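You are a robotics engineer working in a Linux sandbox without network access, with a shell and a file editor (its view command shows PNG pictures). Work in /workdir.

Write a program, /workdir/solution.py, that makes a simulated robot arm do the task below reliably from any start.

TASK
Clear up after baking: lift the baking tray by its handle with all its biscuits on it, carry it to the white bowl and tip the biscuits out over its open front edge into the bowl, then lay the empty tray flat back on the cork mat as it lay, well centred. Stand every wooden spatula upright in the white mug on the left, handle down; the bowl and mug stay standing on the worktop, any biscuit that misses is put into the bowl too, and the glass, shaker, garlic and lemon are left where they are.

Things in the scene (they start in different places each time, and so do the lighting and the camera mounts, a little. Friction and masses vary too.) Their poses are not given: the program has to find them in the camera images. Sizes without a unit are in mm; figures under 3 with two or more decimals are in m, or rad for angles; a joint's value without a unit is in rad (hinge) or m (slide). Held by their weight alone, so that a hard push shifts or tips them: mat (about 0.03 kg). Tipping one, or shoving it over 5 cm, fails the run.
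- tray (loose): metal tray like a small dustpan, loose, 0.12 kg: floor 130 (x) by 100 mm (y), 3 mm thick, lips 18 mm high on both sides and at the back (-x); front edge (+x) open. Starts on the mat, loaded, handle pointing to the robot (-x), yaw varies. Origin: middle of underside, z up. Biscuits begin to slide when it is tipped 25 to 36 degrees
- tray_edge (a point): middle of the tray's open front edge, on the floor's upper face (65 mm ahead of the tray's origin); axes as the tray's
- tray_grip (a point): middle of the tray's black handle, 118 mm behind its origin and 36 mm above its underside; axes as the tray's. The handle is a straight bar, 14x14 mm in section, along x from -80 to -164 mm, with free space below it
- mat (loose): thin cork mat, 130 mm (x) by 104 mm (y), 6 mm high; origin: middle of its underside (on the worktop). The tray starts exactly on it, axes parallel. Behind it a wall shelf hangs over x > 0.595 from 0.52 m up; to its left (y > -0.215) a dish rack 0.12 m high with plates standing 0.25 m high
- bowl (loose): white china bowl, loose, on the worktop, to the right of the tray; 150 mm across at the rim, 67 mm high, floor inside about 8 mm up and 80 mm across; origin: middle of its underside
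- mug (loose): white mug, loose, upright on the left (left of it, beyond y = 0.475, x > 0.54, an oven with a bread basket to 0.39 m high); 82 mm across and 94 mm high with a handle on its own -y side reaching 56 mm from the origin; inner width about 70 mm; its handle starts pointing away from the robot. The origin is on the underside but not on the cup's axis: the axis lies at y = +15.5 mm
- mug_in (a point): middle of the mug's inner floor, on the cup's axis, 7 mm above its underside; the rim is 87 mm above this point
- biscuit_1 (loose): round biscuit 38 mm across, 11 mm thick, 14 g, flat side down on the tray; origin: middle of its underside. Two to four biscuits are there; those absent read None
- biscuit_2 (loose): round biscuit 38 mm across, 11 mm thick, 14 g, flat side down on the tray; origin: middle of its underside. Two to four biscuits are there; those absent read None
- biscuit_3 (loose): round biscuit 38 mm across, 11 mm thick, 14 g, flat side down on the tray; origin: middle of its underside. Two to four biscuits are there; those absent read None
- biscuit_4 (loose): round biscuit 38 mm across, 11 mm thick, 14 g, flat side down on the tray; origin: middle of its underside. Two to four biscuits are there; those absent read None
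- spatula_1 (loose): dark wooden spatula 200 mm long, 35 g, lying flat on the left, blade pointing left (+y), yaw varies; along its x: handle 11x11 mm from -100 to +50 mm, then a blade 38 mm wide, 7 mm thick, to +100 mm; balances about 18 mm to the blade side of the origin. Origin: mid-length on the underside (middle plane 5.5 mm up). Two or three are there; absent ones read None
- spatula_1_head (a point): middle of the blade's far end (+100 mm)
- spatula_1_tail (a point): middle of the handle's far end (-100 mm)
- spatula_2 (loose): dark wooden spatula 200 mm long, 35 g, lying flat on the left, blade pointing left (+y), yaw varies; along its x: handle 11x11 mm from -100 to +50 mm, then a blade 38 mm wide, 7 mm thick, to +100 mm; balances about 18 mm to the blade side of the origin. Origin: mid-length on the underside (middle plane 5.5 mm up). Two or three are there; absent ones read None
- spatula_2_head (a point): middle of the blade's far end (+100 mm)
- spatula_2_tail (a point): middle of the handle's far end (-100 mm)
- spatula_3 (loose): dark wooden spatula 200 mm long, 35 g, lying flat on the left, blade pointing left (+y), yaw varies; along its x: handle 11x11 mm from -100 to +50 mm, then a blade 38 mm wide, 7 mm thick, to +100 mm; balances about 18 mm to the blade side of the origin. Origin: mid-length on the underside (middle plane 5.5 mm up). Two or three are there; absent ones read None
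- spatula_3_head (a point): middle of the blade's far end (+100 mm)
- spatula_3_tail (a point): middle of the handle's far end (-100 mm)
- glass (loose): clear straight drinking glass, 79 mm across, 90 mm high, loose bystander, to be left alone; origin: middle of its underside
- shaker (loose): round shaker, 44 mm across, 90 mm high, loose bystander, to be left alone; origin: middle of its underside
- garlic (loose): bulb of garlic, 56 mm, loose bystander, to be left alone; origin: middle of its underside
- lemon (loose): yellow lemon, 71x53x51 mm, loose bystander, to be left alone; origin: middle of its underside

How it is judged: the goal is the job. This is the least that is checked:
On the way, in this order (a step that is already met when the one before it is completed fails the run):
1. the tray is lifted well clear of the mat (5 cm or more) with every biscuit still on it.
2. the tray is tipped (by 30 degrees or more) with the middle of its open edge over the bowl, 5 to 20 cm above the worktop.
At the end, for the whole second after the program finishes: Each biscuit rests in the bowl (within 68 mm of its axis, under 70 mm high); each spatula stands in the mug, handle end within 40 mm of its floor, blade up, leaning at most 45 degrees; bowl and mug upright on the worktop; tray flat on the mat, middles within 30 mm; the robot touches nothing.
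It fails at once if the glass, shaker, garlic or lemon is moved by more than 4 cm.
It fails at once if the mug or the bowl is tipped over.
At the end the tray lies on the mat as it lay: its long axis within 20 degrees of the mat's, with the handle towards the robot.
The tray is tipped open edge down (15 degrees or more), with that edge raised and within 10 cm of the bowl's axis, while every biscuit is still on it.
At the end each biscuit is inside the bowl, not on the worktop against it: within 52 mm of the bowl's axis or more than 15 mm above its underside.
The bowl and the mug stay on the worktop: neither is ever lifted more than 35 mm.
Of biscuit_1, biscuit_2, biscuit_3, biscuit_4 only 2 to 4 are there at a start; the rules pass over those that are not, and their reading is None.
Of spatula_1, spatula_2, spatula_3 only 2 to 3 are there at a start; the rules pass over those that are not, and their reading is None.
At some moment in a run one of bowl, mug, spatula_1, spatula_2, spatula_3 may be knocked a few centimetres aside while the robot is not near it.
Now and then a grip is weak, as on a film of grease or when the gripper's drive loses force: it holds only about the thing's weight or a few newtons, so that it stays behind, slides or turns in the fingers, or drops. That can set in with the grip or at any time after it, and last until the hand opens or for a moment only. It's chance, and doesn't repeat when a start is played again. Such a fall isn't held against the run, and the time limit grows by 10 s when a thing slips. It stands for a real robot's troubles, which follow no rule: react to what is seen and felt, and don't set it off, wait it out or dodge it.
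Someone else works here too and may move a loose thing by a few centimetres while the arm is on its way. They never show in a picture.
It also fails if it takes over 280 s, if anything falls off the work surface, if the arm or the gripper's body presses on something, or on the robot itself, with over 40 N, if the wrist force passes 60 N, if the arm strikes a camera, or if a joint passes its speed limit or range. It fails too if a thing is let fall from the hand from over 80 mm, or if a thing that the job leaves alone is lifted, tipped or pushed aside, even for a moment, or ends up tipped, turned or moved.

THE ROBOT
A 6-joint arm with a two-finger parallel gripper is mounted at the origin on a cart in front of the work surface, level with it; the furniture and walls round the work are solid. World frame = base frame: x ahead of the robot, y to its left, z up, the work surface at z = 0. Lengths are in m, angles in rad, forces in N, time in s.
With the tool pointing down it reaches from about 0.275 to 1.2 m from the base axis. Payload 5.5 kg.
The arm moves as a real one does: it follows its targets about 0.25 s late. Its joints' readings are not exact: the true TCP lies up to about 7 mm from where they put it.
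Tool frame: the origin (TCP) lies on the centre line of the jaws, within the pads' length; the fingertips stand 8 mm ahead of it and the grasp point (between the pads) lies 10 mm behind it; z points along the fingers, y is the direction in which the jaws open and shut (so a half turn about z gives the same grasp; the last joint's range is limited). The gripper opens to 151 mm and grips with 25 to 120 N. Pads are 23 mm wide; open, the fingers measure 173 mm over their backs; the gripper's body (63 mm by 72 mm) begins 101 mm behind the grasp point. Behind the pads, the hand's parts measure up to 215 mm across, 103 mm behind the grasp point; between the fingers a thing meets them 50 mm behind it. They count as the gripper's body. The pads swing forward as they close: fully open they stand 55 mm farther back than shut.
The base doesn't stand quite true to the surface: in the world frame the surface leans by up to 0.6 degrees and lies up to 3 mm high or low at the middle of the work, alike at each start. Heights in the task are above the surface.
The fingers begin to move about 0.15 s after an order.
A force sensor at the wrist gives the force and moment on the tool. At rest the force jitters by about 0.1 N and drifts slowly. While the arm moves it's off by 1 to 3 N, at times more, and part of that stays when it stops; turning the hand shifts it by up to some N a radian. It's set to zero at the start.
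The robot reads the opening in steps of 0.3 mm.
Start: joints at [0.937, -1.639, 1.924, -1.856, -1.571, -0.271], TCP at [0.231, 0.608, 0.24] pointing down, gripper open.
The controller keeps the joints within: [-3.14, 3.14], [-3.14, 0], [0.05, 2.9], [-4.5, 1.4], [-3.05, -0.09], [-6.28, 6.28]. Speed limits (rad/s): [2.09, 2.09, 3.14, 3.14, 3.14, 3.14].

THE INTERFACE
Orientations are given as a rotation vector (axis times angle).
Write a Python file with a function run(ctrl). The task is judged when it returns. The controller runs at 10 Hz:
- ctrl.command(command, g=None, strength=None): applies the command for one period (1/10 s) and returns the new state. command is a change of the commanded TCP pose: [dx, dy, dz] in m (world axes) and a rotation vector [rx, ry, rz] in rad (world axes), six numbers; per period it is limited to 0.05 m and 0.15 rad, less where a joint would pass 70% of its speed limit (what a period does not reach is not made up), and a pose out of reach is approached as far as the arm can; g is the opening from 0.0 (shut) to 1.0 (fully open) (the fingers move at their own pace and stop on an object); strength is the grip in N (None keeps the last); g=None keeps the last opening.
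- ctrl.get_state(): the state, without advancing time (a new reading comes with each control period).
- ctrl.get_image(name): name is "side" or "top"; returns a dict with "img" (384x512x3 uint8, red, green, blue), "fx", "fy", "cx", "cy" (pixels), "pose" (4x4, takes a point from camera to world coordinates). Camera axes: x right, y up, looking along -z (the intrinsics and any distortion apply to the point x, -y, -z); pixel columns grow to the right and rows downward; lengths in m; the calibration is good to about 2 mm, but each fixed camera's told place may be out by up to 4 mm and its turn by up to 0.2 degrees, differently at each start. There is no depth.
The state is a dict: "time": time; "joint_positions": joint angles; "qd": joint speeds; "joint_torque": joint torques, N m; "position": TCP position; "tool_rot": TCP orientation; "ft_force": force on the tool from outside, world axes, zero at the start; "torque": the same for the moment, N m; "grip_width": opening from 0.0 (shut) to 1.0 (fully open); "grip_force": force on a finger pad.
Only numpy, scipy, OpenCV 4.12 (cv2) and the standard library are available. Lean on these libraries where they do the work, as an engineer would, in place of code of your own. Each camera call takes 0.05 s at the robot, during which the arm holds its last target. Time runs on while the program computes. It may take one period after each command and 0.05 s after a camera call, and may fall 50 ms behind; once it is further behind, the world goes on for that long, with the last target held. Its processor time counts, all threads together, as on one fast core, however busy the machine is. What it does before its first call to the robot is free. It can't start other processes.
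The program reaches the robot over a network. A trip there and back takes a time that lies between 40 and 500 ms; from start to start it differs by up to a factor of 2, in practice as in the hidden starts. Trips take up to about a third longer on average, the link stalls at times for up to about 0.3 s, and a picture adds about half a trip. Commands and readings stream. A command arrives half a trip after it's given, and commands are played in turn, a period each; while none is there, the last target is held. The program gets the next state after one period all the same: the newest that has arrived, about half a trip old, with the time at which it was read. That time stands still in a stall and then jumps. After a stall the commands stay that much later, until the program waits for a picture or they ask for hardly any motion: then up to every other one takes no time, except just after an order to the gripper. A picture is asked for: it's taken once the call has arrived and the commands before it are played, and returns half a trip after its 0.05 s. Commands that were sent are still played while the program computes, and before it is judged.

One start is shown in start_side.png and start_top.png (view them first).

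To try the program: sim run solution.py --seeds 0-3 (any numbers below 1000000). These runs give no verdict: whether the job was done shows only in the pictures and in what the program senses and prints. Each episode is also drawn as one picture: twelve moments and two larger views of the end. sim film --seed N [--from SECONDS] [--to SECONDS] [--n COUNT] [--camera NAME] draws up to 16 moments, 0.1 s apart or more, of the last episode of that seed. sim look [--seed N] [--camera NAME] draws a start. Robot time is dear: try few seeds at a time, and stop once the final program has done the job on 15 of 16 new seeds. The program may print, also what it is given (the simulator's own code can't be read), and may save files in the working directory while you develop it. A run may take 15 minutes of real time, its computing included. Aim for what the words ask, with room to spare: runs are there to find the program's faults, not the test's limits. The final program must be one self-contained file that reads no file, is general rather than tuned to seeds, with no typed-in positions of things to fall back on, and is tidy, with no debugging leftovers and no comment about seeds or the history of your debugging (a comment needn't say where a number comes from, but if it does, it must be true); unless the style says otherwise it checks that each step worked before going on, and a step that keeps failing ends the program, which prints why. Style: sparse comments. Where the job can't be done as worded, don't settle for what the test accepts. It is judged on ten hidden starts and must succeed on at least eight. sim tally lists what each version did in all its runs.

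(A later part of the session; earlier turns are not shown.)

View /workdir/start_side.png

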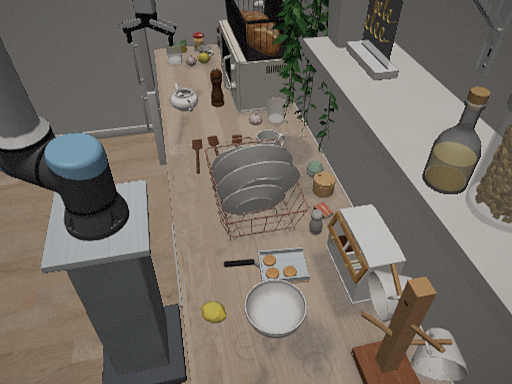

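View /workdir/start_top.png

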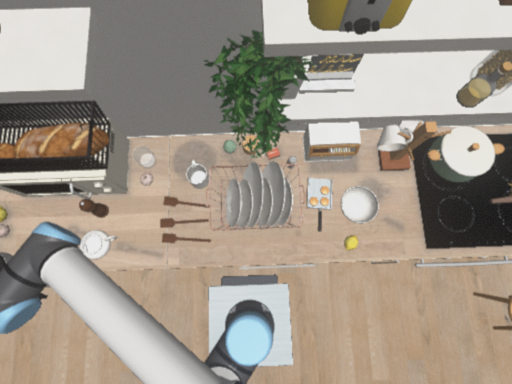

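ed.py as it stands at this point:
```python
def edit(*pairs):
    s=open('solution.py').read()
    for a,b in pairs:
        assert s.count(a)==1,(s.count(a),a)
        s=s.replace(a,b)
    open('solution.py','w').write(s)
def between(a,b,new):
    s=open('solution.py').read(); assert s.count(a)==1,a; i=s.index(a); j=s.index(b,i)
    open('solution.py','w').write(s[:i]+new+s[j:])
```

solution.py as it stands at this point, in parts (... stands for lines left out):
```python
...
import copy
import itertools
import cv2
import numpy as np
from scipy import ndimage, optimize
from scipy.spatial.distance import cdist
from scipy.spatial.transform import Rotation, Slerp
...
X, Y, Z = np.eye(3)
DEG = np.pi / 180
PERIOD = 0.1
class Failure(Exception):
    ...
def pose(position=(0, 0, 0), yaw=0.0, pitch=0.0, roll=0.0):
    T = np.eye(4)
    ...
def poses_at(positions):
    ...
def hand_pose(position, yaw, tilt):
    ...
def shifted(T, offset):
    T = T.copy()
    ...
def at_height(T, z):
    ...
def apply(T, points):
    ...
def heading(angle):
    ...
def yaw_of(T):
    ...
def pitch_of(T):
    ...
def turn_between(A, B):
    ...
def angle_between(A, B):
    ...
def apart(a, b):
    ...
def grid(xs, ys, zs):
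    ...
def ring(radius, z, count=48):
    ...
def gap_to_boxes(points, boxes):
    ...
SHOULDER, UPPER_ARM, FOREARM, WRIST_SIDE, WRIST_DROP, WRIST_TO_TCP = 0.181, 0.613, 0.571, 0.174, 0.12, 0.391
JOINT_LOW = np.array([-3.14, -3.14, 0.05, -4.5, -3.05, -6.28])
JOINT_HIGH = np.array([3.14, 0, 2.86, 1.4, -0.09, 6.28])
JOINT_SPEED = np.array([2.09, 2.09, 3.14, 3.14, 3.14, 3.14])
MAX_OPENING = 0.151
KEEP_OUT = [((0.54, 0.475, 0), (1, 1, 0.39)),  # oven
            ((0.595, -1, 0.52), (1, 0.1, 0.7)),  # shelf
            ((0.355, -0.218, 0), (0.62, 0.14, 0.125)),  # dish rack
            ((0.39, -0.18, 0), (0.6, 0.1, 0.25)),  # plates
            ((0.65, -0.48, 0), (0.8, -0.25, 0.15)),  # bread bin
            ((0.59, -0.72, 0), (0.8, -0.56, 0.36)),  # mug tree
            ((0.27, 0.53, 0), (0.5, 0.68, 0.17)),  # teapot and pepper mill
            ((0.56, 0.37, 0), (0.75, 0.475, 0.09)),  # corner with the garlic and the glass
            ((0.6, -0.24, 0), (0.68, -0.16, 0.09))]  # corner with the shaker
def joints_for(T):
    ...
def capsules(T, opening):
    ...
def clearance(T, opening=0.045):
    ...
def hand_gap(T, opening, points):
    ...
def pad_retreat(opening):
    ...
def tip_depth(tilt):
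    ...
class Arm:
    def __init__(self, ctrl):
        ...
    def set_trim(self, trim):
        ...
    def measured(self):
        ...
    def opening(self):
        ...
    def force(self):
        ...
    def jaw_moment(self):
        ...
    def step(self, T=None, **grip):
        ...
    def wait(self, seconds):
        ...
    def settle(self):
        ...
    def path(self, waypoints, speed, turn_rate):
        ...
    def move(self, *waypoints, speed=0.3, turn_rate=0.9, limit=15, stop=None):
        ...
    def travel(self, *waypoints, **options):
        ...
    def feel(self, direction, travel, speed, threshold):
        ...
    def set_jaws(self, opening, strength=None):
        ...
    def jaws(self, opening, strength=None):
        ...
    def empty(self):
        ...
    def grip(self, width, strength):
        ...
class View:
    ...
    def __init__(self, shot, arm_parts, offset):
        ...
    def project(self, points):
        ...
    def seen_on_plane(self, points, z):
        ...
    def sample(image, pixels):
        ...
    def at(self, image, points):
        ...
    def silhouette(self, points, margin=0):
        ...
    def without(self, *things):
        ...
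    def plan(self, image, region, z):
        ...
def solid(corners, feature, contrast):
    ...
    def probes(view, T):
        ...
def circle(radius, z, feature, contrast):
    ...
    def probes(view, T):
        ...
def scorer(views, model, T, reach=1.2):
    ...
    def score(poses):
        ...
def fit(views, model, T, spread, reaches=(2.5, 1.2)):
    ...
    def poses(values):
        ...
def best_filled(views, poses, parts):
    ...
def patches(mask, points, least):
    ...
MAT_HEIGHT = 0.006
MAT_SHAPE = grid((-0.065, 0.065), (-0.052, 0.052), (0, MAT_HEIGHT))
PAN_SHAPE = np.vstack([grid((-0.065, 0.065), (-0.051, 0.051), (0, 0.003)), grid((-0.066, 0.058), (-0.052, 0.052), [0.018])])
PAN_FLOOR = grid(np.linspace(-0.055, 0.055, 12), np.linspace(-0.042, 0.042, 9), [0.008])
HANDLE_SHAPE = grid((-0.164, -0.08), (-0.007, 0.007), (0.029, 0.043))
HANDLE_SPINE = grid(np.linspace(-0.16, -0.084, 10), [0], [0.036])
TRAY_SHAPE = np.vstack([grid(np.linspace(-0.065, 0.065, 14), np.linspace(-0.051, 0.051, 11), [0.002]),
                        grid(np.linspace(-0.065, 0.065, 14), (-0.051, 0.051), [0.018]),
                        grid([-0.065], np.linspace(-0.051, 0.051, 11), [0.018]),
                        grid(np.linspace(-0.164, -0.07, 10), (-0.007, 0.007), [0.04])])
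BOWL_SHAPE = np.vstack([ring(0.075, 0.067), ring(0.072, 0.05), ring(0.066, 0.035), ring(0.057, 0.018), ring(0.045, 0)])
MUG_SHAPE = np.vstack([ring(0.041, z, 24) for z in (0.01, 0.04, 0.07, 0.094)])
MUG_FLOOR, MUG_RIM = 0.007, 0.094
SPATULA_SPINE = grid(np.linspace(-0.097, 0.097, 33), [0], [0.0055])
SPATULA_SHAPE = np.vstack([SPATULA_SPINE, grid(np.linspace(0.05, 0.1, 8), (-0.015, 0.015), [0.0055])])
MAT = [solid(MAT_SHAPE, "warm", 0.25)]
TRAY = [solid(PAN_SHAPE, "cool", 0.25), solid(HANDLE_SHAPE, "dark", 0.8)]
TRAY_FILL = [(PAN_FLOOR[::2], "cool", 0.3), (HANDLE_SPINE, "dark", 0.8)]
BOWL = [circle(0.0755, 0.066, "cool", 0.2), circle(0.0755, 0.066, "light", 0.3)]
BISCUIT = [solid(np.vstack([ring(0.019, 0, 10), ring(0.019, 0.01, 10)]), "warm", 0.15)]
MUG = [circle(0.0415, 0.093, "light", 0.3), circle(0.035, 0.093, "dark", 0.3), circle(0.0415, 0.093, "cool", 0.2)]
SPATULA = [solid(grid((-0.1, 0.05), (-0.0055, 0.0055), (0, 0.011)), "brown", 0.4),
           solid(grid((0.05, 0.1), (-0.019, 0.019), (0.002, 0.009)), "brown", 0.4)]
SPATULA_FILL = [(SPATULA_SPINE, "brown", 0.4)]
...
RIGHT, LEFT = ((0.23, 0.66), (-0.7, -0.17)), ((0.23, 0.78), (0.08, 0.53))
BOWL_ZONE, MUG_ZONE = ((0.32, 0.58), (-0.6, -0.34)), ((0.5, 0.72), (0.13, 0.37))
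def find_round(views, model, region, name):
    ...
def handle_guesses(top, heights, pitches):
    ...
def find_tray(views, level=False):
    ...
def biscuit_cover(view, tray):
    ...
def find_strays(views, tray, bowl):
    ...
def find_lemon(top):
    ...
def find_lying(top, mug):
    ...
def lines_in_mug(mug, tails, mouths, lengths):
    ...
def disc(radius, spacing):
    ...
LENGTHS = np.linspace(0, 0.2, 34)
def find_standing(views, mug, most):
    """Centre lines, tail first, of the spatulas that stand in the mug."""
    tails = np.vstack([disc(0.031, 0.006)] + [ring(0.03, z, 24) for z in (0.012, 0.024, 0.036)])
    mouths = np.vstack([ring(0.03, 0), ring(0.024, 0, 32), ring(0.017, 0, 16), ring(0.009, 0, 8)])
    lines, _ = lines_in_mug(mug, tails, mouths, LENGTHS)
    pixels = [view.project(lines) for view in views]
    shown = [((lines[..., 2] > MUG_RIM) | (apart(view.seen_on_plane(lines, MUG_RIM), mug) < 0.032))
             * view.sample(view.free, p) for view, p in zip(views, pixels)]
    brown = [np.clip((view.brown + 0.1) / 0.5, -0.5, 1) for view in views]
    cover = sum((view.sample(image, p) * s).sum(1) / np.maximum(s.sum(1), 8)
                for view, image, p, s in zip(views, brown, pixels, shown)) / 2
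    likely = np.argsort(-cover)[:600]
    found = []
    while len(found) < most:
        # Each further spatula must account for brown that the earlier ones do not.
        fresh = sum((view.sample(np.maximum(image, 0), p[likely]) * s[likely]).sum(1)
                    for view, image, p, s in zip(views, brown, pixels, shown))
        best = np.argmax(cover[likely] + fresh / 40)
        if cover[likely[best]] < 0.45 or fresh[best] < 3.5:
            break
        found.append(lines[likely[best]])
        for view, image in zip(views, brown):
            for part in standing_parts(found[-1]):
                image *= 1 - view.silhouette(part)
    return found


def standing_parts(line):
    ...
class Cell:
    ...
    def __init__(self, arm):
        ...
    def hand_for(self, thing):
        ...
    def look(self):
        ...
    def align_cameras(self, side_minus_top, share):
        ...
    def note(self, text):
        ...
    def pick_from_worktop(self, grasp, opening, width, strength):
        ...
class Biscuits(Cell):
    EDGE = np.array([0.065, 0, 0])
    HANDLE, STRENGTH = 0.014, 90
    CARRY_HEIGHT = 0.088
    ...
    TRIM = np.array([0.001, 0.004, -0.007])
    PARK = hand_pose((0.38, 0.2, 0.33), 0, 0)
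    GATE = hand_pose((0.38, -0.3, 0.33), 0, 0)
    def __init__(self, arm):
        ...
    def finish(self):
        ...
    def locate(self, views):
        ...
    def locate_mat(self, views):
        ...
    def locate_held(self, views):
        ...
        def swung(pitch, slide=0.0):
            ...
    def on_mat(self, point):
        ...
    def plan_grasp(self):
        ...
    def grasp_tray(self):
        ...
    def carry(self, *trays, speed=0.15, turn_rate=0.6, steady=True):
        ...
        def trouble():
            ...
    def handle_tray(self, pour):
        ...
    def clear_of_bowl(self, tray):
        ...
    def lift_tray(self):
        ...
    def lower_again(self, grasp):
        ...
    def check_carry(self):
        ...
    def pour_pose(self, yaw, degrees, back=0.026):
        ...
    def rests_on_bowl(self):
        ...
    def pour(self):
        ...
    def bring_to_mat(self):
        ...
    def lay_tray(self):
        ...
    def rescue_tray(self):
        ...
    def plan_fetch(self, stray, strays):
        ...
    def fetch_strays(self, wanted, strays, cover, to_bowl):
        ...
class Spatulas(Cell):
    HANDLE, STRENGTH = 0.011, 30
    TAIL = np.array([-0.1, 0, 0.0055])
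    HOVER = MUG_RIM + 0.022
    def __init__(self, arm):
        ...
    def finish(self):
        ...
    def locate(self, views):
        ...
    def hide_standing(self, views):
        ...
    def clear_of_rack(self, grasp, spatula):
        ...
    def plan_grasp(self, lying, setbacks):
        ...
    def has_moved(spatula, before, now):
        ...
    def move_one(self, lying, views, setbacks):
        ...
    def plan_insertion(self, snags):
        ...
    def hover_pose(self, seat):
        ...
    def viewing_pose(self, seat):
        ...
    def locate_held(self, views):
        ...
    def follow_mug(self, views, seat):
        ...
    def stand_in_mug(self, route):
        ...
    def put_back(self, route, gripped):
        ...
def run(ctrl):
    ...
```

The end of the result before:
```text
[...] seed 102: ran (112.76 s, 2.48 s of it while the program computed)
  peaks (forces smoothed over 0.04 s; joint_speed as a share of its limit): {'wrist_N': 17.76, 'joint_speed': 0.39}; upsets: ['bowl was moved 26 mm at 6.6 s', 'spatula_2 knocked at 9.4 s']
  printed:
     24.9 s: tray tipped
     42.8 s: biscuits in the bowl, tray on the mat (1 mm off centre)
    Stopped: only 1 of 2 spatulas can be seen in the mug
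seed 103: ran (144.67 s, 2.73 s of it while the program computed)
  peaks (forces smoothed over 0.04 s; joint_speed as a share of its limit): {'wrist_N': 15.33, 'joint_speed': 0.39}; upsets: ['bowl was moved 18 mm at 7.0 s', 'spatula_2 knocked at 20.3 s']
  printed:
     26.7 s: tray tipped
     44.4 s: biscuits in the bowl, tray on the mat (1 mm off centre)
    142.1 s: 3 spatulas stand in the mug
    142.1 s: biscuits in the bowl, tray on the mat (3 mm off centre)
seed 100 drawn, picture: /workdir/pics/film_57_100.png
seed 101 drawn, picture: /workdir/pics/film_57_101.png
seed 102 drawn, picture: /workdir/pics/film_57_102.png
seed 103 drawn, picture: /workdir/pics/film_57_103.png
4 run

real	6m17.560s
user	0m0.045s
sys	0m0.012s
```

```bash
cd /workdir; cat > fin.py <<'E'
import cv2,sys,glob,os,numpy as np
I=[]
for s in sys.argv[1:]:
    f=max(glob.glob(f'pics/film_*_{s}.png'),key=os.path.getmtime);im=cv2.imread(f)[675:]
    c=[im[125:305,150:470],im[60:380,790:1020]]
    I.append(np.hstack([cv2.resize(c[0],(640,360),interpolation=cv2.INTER_CUBIC),cv2.resize(c[1],(259,360),interpolation=cv2.INTER_CUBIC)]));cv2.putText(I[-1],s,(4,20),0,.7,(0,255,255),2)
if len(I)%2:I.append(I[0]*0)
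cv2.imwrite('b.png',np.vstack([np.hstack(I[i:i+2]) for i in range(0,len(I),2)]))
E
python3 fin.py 100 101 102 103; sim film --seed 100 --from 11 --to 17 --n 8 --camera side; grep -n "^class \|^def " solution.py | awk -F: '{print $2}' | sort | uniq -d; grep -n "^class " solution.py
```

View /workdir/b.png

View /workdir/pics/film_57_102.png

```text
picture: /workdir/pics/part_2_100.png
17:class Failure(Exception):
181:class Arm:
320:class View:
619:class Cell:
659:class Biscuits(Cell):
975:class Spatulas(Cell):
```

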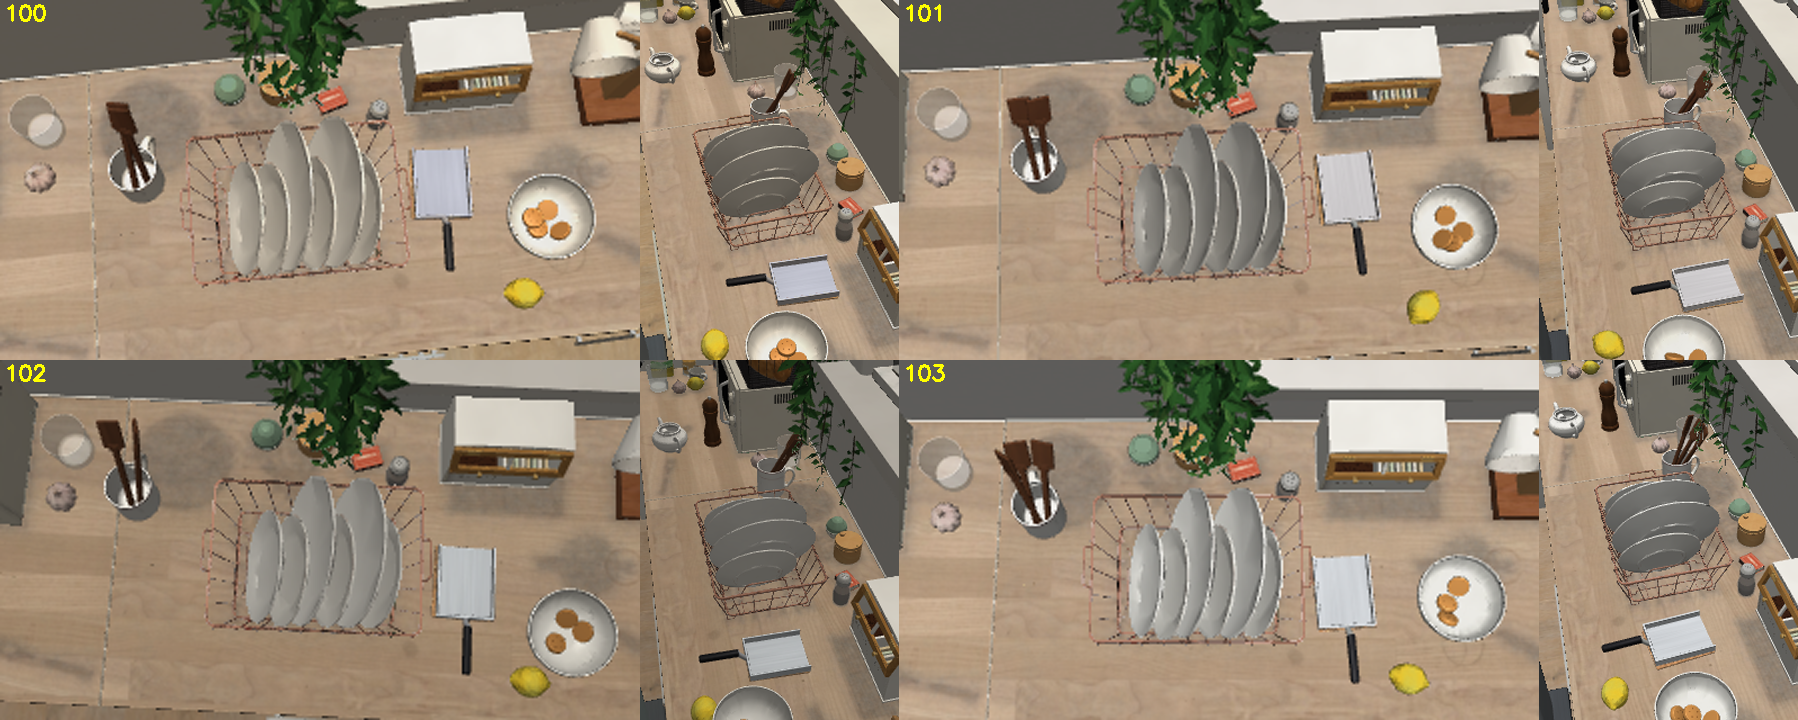

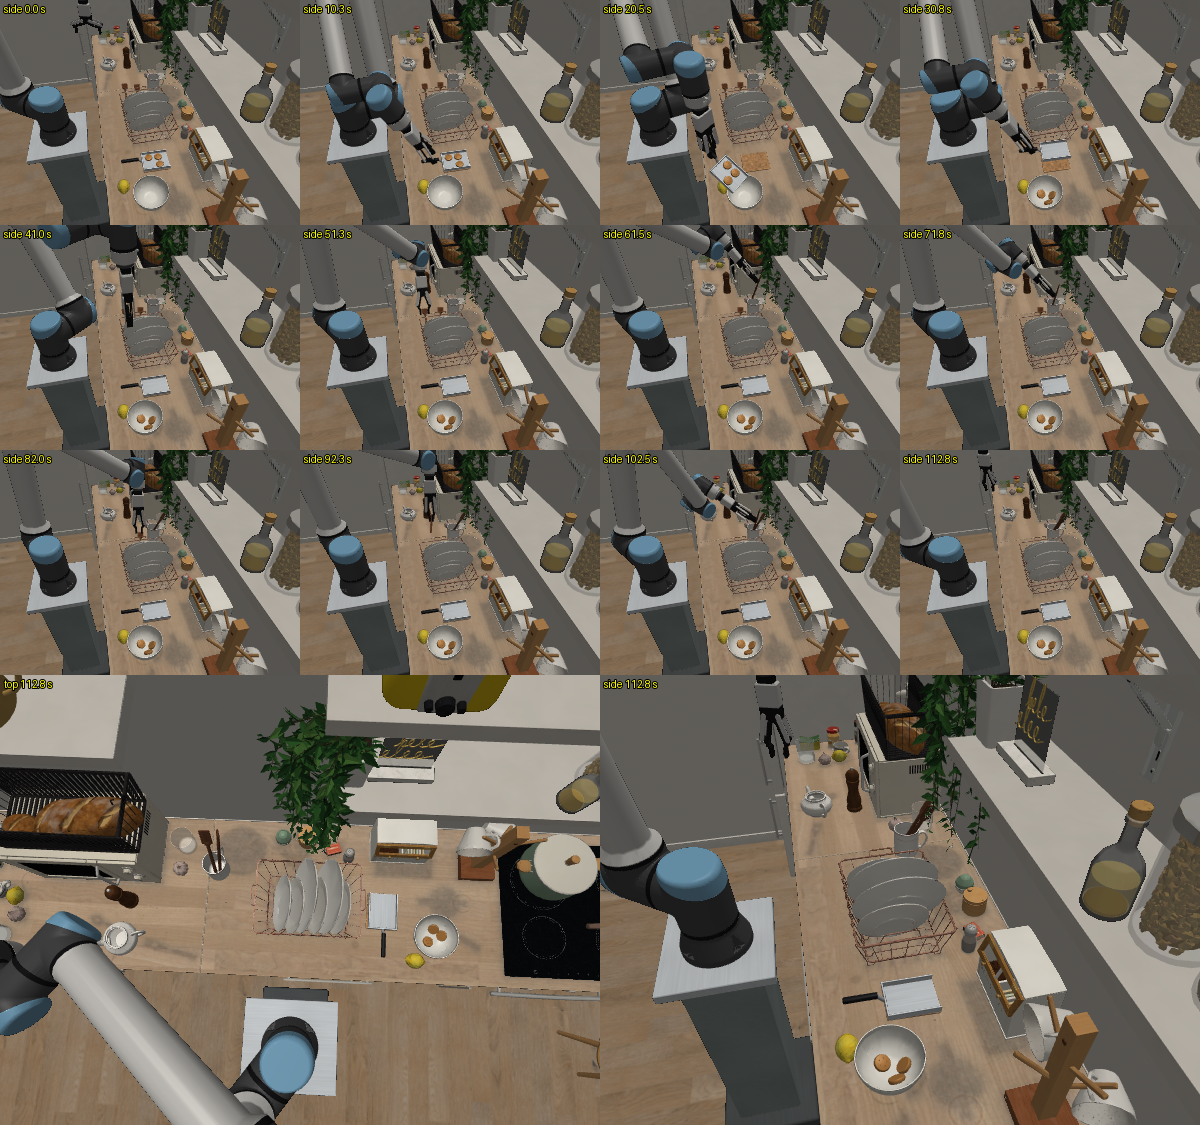

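```bash
cd /workdir; python3 - <<'E'
from ed import *
edit(("    likely = np.argsort(-cover)[:600]\n","    likely = np.flatnonzero(cover > 0.35)\n"),
("    while len(found) < most:\n        # Each","    while len(likely) and len(found) < most:\n        # Each"),
("if cover[likely[best]] < 0.45 or fresh[best] < 3.5:","if fresh[best] < 3.5:"))
E
cat solution.py rec.py > dev.py; sim run dev.py --seeds 100,102,104,105
```

View /workdir/pics/part_2_100.png

```text
seed 100: ran (112.41 s, 2.96 s of it while the program computed)
  peaks (forces smoothed over 0.04 s; joint_speed as a share of its limit): {'wrist_N': 14.26, 'joint_speed': 0.39}; upsets: ['spatula_3 knocked at 7.1 s']
  printed:
     24.8 s: tray tipped
     42.2 s: biscuits in the bowl, tray on the mat (1 mm off centre)
    110.0 s: 2 spatulas stand in the mug
    110.0 s: biscuits in the bowl, tray on the mat (1 mm off centre)
    data/run_1799223670720.pkl
seed 102: ran (113.67 s, 3.48 s of it while the program computed)
  peaks (forces smoothed over 0.04 s; joint_speed as a share of its limit): {'wrist_N': 17.75, 'joint_speed': 0.39}; upsets: ['bowl was moved 26 mm at 7.0 s', 'spatula_2 knocked at 9.4 s']
  printed:
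     25.5 s: tray tipped
     43.6 s: biscuits in the bowl, tray on the mat (1 mm off centre)
    111.1 s: 2 spatulas stand in the mug
    111.1 s: biscuits in the bowl, tray on the mat (2 mm off centre)
    data/run_1799223625695.pkl
seed 104: ran (114.58 s, 2.88 s of it while the program computed)
  peaks (forces smoothed over 0.04 s; joint_speed as a share of its limit): {'wrist_N': 19.16, 'joint_speed': 0.39}; upsets: ['bowl knocked at 25.2 s']
  printed:
     25.5 s: tray tipped
     42.8 s: biscuits in the bowl, tray on the mat (1 mm off centre)
    111.9 s: 2 spatulas stand in the mug
    111.9 s: biscuits in the bowl, tray on the mat (2 mm off centre)
    data/run_1799223638209.pkl
seed 105: ran (183.01 s, 4.95 s of it while the program computed)
  peaks (forces smoothed over 0.04 s; joint_speed as a share of its limit): {'wrist_N': 17.2, 'joint_speed': 0.39}; upsets: ['bowl was moved 29 mm at 7.7 s', 'spatula_1 knocked at 25.3 s']
  printed:
     26.7 s: tray tipped
     45.7 s: biscuits in the bowl, tray on the mat (1 mm off centre)
     61.5 s: poor grip: 11 mm, 1 N
    110.6 s: poor grip: 11 mm, 2 N
    180.2 s: 3 spatulas stand in the mug
    180.2 s: biscuits in the bowl, tray on the mat (6 mm off centre)
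    data/run_1799223693308.pkl
seed 100 drawn, picture: /workdir/pics/film_61_100.png
seed 102 drawn, picture: /workdir/pics/film_61_102.png
seed 104 drawn, picture: /workdir/pics/film_61_104.png
seed 105 drawn, picture: /workdir/pics/film_61_105.png
4 run
```

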